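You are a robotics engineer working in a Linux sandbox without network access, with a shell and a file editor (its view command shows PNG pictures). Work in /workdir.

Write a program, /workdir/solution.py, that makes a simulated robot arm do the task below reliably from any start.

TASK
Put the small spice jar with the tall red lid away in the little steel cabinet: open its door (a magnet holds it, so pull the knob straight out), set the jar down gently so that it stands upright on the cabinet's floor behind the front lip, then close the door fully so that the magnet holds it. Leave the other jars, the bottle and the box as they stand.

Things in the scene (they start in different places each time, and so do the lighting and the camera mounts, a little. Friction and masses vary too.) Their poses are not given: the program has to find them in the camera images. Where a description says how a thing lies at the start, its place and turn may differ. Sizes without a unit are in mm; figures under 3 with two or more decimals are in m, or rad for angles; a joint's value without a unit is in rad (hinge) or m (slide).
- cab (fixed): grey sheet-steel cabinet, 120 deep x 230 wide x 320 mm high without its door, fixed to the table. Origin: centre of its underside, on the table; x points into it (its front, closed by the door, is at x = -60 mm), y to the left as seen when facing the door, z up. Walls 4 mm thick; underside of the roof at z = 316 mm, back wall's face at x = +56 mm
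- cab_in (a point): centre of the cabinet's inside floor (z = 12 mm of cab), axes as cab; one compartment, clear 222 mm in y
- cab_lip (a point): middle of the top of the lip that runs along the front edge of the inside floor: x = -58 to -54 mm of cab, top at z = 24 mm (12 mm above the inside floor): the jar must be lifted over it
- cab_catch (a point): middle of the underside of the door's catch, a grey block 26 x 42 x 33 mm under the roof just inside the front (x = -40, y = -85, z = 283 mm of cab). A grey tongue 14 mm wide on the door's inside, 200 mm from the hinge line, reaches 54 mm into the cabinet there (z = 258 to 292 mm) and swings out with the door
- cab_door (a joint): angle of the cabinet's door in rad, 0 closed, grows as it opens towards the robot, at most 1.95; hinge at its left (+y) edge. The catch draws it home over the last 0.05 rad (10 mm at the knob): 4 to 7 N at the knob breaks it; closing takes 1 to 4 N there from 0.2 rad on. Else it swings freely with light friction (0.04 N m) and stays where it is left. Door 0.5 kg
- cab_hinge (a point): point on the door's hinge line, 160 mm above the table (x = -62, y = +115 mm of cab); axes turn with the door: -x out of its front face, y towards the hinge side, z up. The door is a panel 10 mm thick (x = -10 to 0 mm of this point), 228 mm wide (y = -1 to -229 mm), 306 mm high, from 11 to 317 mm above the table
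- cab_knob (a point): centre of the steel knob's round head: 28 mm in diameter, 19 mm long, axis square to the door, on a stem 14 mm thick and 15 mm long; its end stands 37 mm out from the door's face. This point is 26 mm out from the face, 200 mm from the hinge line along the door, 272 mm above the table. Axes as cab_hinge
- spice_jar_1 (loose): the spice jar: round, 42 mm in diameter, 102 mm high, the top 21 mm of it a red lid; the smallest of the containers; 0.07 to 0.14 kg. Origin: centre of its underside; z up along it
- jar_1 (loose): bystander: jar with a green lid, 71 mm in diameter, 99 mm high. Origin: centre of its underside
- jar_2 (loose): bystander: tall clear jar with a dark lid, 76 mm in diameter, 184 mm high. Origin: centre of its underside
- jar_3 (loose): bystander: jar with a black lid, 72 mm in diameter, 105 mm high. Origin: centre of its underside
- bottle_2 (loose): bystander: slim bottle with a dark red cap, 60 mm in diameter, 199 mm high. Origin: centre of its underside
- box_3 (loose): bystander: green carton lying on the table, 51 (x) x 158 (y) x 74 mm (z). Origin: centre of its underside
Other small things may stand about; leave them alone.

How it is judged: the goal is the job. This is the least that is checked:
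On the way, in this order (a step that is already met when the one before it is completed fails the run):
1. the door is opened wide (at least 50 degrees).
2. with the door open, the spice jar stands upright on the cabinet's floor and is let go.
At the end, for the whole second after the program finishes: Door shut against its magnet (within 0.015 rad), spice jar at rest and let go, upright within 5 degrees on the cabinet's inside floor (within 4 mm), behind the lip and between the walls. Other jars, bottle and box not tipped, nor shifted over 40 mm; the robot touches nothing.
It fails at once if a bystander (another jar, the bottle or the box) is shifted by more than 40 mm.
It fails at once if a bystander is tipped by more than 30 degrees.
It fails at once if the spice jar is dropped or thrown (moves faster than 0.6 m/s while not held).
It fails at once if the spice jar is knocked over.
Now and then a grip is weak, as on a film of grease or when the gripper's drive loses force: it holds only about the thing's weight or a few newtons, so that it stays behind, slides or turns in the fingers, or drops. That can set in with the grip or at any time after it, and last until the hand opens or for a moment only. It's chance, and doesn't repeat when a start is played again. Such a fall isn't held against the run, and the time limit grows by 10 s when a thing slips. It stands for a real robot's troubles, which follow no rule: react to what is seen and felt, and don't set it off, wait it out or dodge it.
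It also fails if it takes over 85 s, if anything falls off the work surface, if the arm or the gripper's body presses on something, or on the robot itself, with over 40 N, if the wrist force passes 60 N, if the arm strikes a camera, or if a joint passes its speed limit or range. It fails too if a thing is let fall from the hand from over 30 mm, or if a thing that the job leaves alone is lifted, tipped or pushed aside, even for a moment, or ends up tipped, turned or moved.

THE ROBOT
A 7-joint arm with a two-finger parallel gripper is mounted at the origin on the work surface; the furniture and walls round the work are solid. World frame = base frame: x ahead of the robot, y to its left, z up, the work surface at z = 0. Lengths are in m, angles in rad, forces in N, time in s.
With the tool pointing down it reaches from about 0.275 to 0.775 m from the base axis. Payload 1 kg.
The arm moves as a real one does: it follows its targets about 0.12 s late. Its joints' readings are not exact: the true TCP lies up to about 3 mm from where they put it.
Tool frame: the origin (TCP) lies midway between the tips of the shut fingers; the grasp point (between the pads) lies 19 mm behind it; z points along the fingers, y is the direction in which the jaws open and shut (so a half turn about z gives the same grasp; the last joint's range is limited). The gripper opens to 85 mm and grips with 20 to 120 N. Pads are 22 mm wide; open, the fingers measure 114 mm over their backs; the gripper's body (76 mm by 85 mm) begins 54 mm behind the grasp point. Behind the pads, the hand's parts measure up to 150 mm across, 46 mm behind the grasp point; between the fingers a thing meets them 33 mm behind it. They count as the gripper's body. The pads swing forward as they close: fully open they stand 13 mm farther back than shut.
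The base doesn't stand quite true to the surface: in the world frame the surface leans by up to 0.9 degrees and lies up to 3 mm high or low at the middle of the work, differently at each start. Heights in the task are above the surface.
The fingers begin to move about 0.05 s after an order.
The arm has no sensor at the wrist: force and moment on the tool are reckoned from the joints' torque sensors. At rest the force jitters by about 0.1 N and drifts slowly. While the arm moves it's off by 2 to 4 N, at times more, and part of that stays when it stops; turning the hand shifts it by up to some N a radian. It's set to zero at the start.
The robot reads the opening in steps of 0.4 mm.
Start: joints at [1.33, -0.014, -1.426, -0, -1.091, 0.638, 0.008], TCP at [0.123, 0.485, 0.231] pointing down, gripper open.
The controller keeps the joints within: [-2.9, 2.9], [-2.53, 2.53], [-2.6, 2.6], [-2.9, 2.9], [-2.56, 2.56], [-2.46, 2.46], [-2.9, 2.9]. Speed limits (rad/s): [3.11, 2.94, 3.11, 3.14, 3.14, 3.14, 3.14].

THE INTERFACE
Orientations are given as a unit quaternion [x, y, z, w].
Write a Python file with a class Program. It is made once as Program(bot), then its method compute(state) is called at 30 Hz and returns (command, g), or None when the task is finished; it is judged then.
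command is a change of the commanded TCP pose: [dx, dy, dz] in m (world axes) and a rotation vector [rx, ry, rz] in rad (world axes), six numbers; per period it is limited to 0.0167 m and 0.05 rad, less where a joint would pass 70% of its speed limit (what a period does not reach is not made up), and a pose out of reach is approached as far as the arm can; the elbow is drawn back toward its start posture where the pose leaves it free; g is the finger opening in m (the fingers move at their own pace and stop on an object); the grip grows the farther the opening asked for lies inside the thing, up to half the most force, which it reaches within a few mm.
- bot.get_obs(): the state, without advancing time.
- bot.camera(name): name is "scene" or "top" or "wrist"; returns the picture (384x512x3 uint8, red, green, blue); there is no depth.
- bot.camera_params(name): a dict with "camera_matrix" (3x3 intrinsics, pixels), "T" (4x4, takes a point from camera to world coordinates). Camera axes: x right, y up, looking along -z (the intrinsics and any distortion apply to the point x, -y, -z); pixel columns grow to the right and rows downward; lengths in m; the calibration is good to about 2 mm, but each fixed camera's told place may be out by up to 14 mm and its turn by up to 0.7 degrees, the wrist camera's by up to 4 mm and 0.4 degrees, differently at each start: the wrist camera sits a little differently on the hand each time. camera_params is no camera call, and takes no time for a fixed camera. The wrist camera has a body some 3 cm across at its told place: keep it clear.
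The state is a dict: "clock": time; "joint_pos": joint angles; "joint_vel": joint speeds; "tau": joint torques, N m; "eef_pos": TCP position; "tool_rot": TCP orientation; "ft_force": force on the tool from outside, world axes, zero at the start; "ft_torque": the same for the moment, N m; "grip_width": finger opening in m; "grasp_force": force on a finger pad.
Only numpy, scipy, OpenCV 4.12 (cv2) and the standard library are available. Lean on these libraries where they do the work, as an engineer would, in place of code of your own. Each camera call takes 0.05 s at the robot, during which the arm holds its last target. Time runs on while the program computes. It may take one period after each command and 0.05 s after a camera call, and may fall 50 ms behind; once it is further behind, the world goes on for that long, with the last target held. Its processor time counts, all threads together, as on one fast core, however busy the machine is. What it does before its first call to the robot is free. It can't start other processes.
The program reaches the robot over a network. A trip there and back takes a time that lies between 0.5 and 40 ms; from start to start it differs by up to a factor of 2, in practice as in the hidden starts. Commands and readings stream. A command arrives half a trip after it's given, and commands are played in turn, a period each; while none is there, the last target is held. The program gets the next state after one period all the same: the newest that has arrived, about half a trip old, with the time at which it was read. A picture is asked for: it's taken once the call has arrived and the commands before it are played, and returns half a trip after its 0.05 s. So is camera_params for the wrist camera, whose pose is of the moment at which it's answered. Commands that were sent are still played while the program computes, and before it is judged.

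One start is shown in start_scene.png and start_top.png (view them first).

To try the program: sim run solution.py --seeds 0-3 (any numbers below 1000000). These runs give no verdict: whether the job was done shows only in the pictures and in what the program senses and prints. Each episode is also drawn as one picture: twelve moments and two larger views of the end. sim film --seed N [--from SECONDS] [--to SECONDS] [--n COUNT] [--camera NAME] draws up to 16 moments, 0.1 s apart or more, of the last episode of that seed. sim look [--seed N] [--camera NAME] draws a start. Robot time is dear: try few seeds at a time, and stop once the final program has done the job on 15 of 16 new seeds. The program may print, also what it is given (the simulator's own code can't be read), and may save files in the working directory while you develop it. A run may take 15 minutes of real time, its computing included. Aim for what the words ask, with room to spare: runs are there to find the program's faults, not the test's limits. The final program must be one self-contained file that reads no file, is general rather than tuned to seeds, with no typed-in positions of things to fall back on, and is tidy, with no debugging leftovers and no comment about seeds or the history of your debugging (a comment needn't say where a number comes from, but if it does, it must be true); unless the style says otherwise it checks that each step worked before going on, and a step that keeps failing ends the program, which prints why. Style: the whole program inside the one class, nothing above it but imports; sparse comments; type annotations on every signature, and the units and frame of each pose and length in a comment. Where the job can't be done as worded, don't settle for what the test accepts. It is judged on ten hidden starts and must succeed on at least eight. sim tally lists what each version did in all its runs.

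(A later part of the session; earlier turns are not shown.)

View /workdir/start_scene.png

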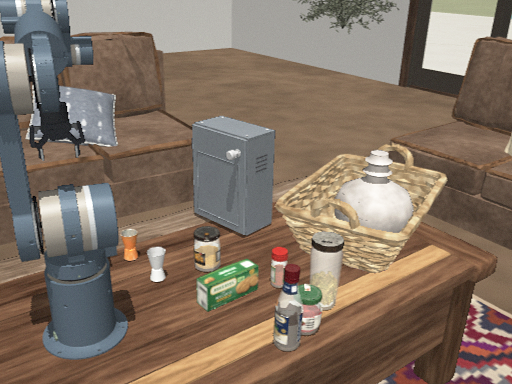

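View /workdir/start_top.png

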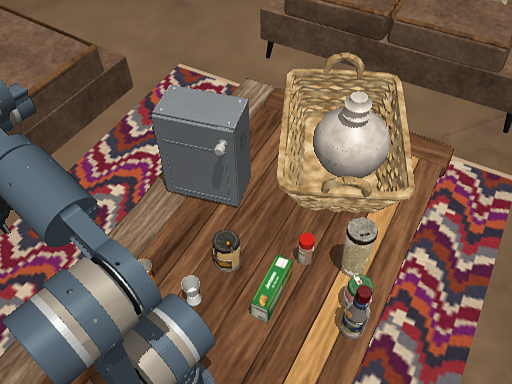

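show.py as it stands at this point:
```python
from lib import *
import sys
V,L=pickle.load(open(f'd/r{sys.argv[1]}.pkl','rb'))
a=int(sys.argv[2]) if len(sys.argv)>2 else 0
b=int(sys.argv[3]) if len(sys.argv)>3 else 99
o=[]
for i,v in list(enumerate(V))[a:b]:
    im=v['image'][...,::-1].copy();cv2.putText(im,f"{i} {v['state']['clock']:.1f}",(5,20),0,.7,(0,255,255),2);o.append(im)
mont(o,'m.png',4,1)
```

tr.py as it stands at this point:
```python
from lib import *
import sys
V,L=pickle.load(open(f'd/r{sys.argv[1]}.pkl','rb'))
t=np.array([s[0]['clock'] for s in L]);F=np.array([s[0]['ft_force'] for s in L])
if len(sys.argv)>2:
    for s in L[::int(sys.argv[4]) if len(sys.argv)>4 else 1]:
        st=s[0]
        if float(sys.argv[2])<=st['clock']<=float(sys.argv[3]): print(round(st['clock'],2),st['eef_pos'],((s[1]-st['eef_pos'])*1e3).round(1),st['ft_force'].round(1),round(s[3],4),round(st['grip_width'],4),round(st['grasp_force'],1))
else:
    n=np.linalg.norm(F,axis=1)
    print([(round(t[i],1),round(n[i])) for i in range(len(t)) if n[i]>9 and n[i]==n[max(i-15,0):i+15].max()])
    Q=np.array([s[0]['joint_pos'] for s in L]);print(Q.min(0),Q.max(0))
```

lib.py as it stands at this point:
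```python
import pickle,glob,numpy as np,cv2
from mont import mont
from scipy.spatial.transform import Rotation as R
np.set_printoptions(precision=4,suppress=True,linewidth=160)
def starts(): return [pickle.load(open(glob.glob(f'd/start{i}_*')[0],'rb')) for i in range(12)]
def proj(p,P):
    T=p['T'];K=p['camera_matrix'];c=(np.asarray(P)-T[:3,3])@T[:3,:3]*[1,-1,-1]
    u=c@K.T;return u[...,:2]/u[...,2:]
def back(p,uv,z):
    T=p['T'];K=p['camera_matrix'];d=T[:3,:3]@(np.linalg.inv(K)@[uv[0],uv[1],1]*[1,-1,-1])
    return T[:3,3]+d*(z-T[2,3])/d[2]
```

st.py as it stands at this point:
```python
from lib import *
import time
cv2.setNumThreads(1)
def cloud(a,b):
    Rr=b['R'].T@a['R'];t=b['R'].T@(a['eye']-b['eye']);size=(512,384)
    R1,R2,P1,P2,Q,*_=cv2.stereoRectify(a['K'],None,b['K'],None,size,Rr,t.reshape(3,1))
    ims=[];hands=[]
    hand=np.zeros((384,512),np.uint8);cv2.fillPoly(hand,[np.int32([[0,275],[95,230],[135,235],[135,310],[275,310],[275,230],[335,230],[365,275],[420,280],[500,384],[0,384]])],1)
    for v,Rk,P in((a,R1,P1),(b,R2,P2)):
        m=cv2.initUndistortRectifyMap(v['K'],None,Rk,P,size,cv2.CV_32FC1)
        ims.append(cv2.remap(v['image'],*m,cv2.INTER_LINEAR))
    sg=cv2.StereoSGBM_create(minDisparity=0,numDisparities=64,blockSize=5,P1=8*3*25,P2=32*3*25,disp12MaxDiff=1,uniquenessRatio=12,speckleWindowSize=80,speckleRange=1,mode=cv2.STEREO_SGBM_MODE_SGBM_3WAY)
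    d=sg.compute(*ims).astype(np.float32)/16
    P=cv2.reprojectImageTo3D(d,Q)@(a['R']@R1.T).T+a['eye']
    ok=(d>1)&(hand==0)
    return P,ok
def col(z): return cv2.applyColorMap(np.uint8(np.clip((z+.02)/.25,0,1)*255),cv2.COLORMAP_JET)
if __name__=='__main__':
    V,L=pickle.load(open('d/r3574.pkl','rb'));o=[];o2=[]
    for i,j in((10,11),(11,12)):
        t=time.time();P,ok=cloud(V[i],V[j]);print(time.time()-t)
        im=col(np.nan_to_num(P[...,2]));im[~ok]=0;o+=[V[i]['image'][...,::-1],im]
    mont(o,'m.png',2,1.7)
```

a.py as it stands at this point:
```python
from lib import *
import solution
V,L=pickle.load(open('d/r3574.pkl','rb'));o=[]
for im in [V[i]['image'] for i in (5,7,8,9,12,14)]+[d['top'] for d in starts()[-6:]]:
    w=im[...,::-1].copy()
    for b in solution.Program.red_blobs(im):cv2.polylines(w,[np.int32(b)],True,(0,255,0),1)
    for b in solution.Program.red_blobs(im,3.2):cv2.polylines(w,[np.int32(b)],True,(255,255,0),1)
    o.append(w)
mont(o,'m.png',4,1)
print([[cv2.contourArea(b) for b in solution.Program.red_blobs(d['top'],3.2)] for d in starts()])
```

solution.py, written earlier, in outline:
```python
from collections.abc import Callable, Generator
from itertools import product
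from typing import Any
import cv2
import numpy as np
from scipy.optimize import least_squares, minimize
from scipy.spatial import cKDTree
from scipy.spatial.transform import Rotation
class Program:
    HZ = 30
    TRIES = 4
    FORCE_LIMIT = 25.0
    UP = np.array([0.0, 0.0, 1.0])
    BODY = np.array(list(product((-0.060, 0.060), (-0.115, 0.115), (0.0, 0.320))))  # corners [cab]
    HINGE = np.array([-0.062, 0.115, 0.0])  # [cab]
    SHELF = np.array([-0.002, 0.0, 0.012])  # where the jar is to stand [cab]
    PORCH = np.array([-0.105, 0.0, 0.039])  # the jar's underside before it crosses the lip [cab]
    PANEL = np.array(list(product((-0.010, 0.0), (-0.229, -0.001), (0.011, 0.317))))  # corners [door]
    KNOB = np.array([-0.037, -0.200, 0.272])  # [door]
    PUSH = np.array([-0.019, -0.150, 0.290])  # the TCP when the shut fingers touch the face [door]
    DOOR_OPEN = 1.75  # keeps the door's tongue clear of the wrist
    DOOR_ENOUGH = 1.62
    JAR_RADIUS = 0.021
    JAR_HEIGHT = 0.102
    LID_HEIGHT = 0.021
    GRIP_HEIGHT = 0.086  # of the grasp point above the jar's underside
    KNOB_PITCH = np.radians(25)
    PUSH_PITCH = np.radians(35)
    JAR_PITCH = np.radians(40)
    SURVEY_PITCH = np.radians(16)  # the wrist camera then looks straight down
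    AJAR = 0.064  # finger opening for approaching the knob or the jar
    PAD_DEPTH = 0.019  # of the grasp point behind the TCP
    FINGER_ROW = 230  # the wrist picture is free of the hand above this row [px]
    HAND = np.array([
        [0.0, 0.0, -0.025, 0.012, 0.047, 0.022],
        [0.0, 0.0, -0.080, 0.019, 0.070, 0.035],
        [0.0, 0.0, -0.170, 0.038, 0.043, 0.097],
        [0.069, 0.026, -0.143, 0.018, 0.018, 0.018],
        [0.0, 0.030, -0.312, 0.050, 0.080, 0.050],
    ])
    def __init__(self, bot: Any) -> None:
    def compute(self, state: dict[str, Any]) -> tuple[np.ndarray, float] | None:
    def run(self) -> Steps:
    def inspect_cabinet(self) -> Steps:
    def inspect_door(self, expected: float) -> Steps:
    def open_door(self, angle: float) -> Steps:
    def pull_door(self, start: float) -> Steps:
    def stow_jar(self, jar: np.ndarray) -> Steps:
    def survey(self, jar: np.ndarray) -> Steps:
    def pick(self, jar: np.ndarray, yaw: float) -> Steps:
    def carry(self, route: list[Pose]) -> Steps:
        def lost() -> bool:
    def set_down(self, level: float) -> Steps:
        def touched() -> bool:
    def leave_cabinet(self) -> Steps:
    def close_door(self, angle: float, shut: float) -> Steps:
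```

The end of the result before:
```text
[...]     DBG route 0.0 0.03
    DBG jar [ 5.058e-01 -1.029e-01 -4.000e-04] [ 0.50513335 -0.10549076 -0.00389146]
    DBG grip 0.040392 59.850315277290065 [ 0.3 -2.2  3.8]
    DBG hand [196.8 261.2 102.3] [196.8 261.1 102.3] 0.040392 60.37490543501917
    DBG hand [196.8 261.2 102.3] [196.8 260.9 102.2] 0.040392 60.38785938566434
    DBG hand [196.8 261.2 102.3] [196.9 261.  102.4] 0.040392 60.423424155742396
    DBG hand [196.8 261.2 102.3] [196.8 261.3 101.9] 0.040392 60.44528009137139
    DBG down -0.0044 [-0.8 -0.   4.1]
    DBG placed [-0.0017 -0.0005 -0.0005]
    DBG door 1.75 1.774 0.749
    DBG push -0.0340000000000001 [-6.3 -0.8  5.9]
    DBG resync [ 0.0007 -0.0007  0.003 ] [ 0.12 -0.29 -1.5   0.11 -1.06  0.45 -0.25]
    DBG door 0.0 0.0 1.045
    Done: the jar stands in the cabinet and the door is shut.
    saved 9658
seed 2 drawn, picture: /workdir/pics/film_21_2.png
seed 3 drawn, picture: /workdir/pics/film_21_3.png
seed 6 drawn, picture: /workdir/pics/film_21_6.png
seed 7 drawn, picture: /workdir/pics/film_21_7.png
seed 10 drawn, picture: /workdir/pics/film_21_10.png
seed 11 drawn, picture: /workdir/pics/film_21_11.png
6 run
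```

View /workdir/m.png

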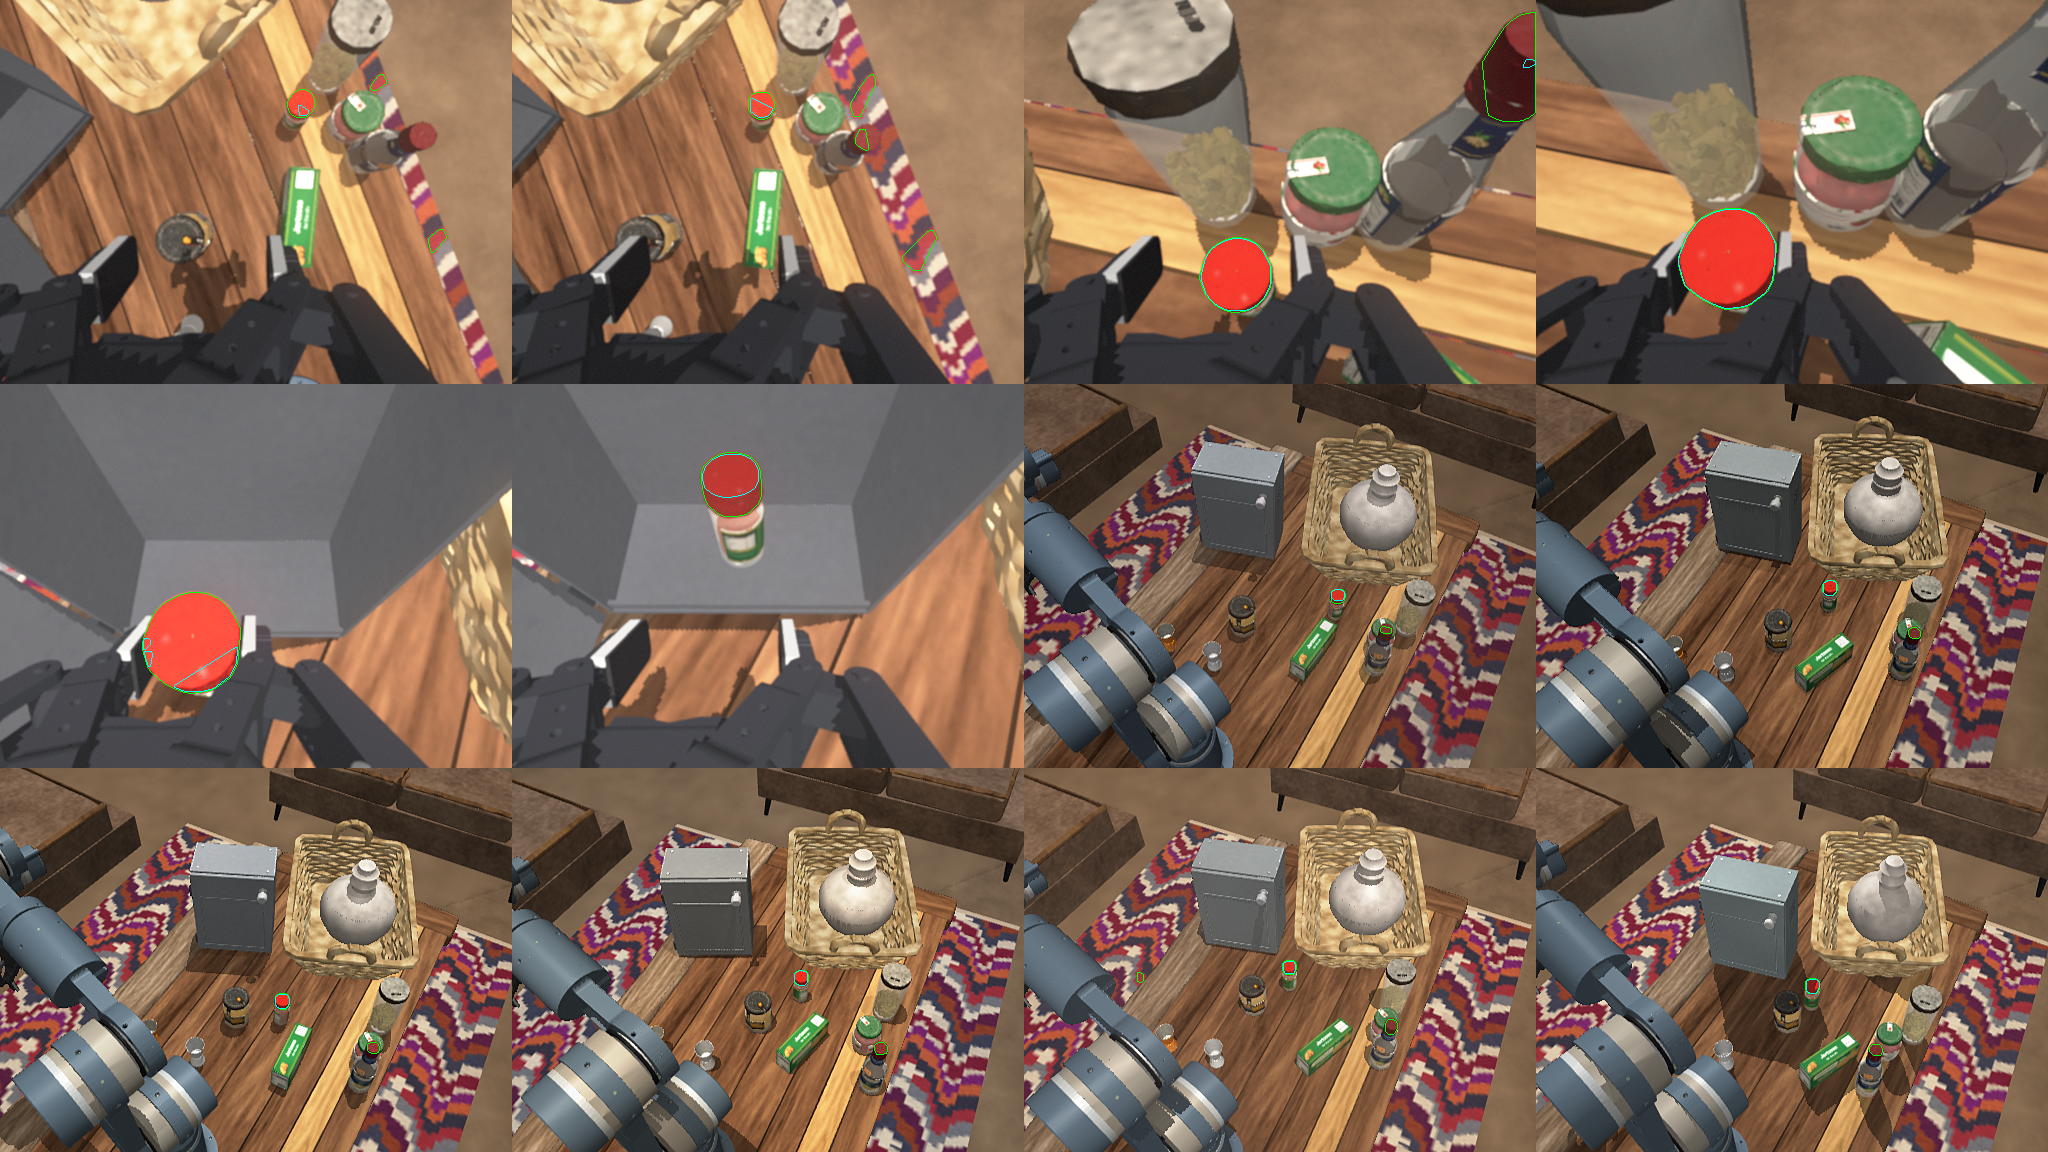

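```bash
cd /workdir; python3 show.py 8787 4 20; python3 tr.py 8787 23.5 27.5 3; cat > a.py <<'E'
from lib import *
import solution
from st import col
from scipy.optimize import least_squares
def load(k):
    V,L=pickle.load(open(f'd/r{k}.pkl','rb'))
    class B:
        def get_obs(s):return L[0][0]
    p=solution.Program(B());p.cab=V[5]['cab'];return p,V,L
def plan(ob,extra=[]):
    im=np.zeros((700,600,3),np.uint8)
    f=lambda q:(int((q[0]-.2)*1000),int((.35-q[1])*1000))
    for q in ob[np.argsort(ob[:,2])]: cv2.circle(im,f(q),3,col(q[2:3]).ravel().tolist(),-1)
    for q in extra: cv2.circle(im,f(q),21,(255,255,255),1)
    return im
if __name__=='__main__':
  o=[]
  for k in '8787 0334 7989 1995 8552 9658'.split():
    p,V,L=load(k);j=p.fit_jar(V[5:8],p.find_jar(V[0]));ob=p.map_obstacles(V[5:8],j);o.append(plan(ob,[j,p.to_world(p.PORCH)]))
    for r in (.021,.020,.019): p.JAR_RADIUS=r;p.fit_jar(V[5:9],j)
  mont(o,'m2.png',3,1)
E
python3 a.py
```

View /workdir/m.png

View /workdir/m2.png

```text
23.62 [ 0.5347 -0.0083  0.0688] [-0.3 -0.4  5.9] [-3.2 -1.1  7.5] 0.03 0.0404 59.7
23.73 [ 0.5337 -0.0079  0.0689] [ 0.7 -0.8 12.9] [-1.1 -2.6 -0.5] 0.03 0.0404 60.2
23.82 [ 0.5311 -0.0083  0.072 ] [ 3.3 -0.4 11.5] [-3.  -2.3 -1.1] 0.03 0.0404 60.3
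23.93 [ 0.5338 -0.0098  0.0806] [0.6 1.2 3.5] [-1.9 -1.8 -0.1] 0.03 0.0404 60.3
24.1 [ 0.5344 -0.0092  0.0838] [-0.1  0.8  7.5] [-1.7 -1.3 -0.8] 0.03 0.0404 60.3
24.2 [ 0.5326 -0.0083  0.0854] [ 1.5  0.4 16.9] [-1.5 -1.3 -1.9] 0.03 0.0404 60.3
24.3 [ 0.5328 -0.0078  0.0952] [ 1.2  0.2 14.4] [-2.3 -2.  -1.6] 0.03 0.0404 60.3
24.4 [ 0.5352 -0.0076  0.1083] [-1.2  0.1  1.8] [-1.9 -2.5 -1.1] 0.03 0.0404 60.3
24.57 [ 0.5355 -0.0073  0.1134] [-1.6  0.4 -3.3] [-1.8 -2.1 -1.5] 0.03 0.0404 60.3
24.68 [ 0.5352 -0.0072  0.1132] [-1.8  3.6 -3.1] [-1.6 -2.5 -1.3] 0.03 0.0404 60.3
24.77 [ 0.5344 -0.0053  0.1124] [-1.8  7.7 -2.3] [-2.1 -2.5 -1.2] 0.03 0.0404 60.3
24.88 [ 0.5335 -0.0005  0.1117] [-2.1 11.6 -1.6] [-1.7 -3.1 -0.6] 0.03 0.0404 60.3
24.98 [0.5325 0.007  0.1115] [-2.7 15.2 -1.4] [-1.7 -3.1 -1.1] 0.03 0.0404 60.3
25.07 [0.5309 0.017  0.1113] [-2.9 18.5 -1.2] [-1.8 -2.2 -2.3] 0.03 0.0404 60.3
25.18 [0.5293 0.0293 0.1114] [-3.4 21.6 -1.2] [-1.5 -2.4 -2.8] 0.03 0.0404 47.3
25.27 [0.5274 0.0436 0.1114] [-3.8 24.2 -1.3] [-2.3 -2.  -3. ] 0.03 0.0412 10.3
25.38 [0.5251 0.0597 0.1114] [-4.  26.2 -1.3] [-2.6 -2.3 -2.1] 0.03 0.04 62.4
25.48 [0.5226 0.0772 0.1115] [-4.3 27.6 -1.4] [-3.6 -1.7 -1.3] 0.03 0.04 62.4
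25.57 [0.5199 0.0959 0.1122] [-4.2 28.5 -2.1] [-2.2 -2.2 -1.1] 0.03 0.04 62.4
25.68 [0.518  0.1155 0.1147] [-5.  28.4 -4.6] [-2.  -2.7 -1.4] 0.03 0.04 62.4
25.77 [0.5151 0.1351 0.1148] [-4.8 28.  -4.7] [-2.  -2.1 -1. ] 0.03 0.04 62.4
25.88 [0.5112 0.1541 0.1129] [-3.5 27.5 -2.7] [-1.8 -1.9 -1.1] 0.03 0.04 62.4
25.98 [0.5071 0.1722 0.1103] [-1.8 26.8 -0.2] [-1.5 -2.1 -1.4] 0.03 0.04 62.4
26.07 [0.5046 0.19   0.1101] [-1.4 24.8  0. ] [-1.3 -2.3 -1.8] 0.03 0.04 62.4
26.18 [0.5025 0.2067 0.1105] [-1.3 22.2 -0.4] [-2.2 -3.  -1.2] 0.03 0.04 62.4
26.27 [0.5005 0.2216 0.1106] [-0.9 19.1 -0.5] [-2.4 -2.5 -2.5] 0.03 0.04 62.4
26.38 [0.4987 0.2345 0.1106] [-0.5 15.7 -0.5] [-3.  -2.7 -2.3] 0.03 0.04 62.4
26.48 [0.4973 0.2452 0.1106] [ 0.  12.  -0.5] [-2.2 -2.3 -2.6] 0.03 0.04 62.4
26.57 [0.4965 0.2536 0.1107] [ 0.2  7.8 -0.6] [-2.8 -3.6 -2.8] 0.03 0.04 62.4
26.68 [0.4964 0.2594 0.1109] [ 0.2  3.4 -0.8] [-3.  -3.7 -2.1] 0.03 0.04 62.4
26.77 [0.4963 0.2622 0.1108] [ 0.2  0.6 -0.6] [-3.1 -3.8 -2. ] 0.03 0.04 62.4
26.94 [0.4965 0.2626 0.1106] [-0.   0.2 -0.5] [-3.2 -4.1 -1.7] 0.03 0.04 62.4
27.04 [0.4966 0.2626 0.1107] [-0.1  0.2 -0.6] [-3.2 -4.2 -1.7] 0.03 0.04 62.4
27.14 [0.4968 0.2627 0.1108] [-0.3  0.1 -0.8] [-3.2 -4.1 -1.9] 0.03 0.04 62.4
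27.24 [0.4968 0.2629 0.1108] [-0.3 -0.1 -2.7] [-3.2 -4.1 -1.8] 0.03 0.04 62.4
27.34 [0.4968 0.2628 0.1102] [-0.3  0.  -5.8] [-3.6 -4.1 -1.9] 0.03 0.04 62.4
27.44 [0.4976 0.2633 0.1093] [ -1.1  -0.5 -10.1] [-3.6 -4.5 -1.6] 0.03 0.04 62.4
DBG lidfit [ 0.5218 -0.009  -0.0001  0.4748] [ 0.16 -0.13 -0.01] 0.46
DBG lidfit [ 0.5223 -0.0102 -0.0034  0.5491] [-0.02 -0.31 -0.19  0.55] 0.73
DBG lidfit [ 0.522  -0.0103 -0.0021 -0.2579] [ 0.18 -0.11  0.   -0.08] 0.71
DBG lidfit [ 0.5218 -0.0104 -0.0008 -1.0762] [ 0.38  0.09  0.2  -0.74] 0.82
DBG lidfit [ 0.5418 -0.1022  0.0002  0.6071] [ 0.07 -0.01 -0.02] 0.34
DBG lidfit [ 0.5405 -0.104  -0.0011  0.4527] [ 0.18  0.1   0.07 -0.32] 1.04
DBG lidfit [ 0.5403 -0.1041  0.0001 -0.372 ] [ 0.39  0.3   0.28 -0.99] 1.13
DBG lidfit [ 0.54   -0.1041  0.0012 -1.208 ] [ 0.61  0.51  0.49 -1.68] 1.32
DBG lidfit [ 0.5422 -0.0462 -0.      0.6948] [ 0.1  -0.01 -0.05] 0.36
DBG lidfit [ 0.5414 -0.0477 -0.0014  0.5759] [ 0.17  0.06  0.02 -0.21] 0.87
DBG lidfit [ 0.5412 -0.0478 -0.0002 -0.2458] [ 0.38  0.27  0.22 -0.88] 0.97
DBG lidfit [ 0.5409 -0.0479  0.0009 -1.0788] [ 0.59  0.48  0.43 -1.57] 1.18
DBG lidfit [ 0.5362  0.0386 -0.0003  0.5762] [ 0.1   0.01 -0.07] 0.39
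DBG lidfit [ 0.5365  0.0372 -0.0027  0.5694] [ 0.03 -0.06 -0.15  0.22] 0.68
DBG lidfit [ 0.5361  0.0372 -0.0012 -0.2262] [ 0.21  0.13  0.04 -0.39] 0.73
DBG lidfit [ 0.5358  0.0371  0.0002 -1.034 ] [ 0.41  0.32  0.23 -1.03] 0.89
DBG lidfit [ 0.5    -0.01   -0.0005  1.1157] [ 0.13  0.02 -0.08] 0.42
DBG lidfit [ 0.5009 -0.0104 -0.0029  1.1706] [-0.01 -0.11 -0.21  0.4 ] 0.46
DBG lidfit [ 0.5006 -0.0105 -0.0016  0.3609] [ 0.19  0.09 -0.02 -0.23] 0.42
DBG lidfit [ 0.5003 -0.0106 -0.0003 -0.4607] [ 0.39  0.29  0.18 -0.89] 0.61
DBG lidfit [ 0.5058 -0.1029 -0.0004  0.9066] [0.04 0.01 0.01] 0.37
DBG lidfit [ 0.5051 -0.1055 -0.0039  0.7278] [ 0.1   0.07  0.05 -0.18] 1.27
DBG lidfit [ 0.5049 -0.1056 -0.0027 -0.0927] [ 0.31  0.27  0.26 -0.84] 1.34
DBG lidfit [ 0.5047 -0.1057 -0.0016 -0.924 ] [ 0.52  0.48  0.47 -1.52] 1.49
```

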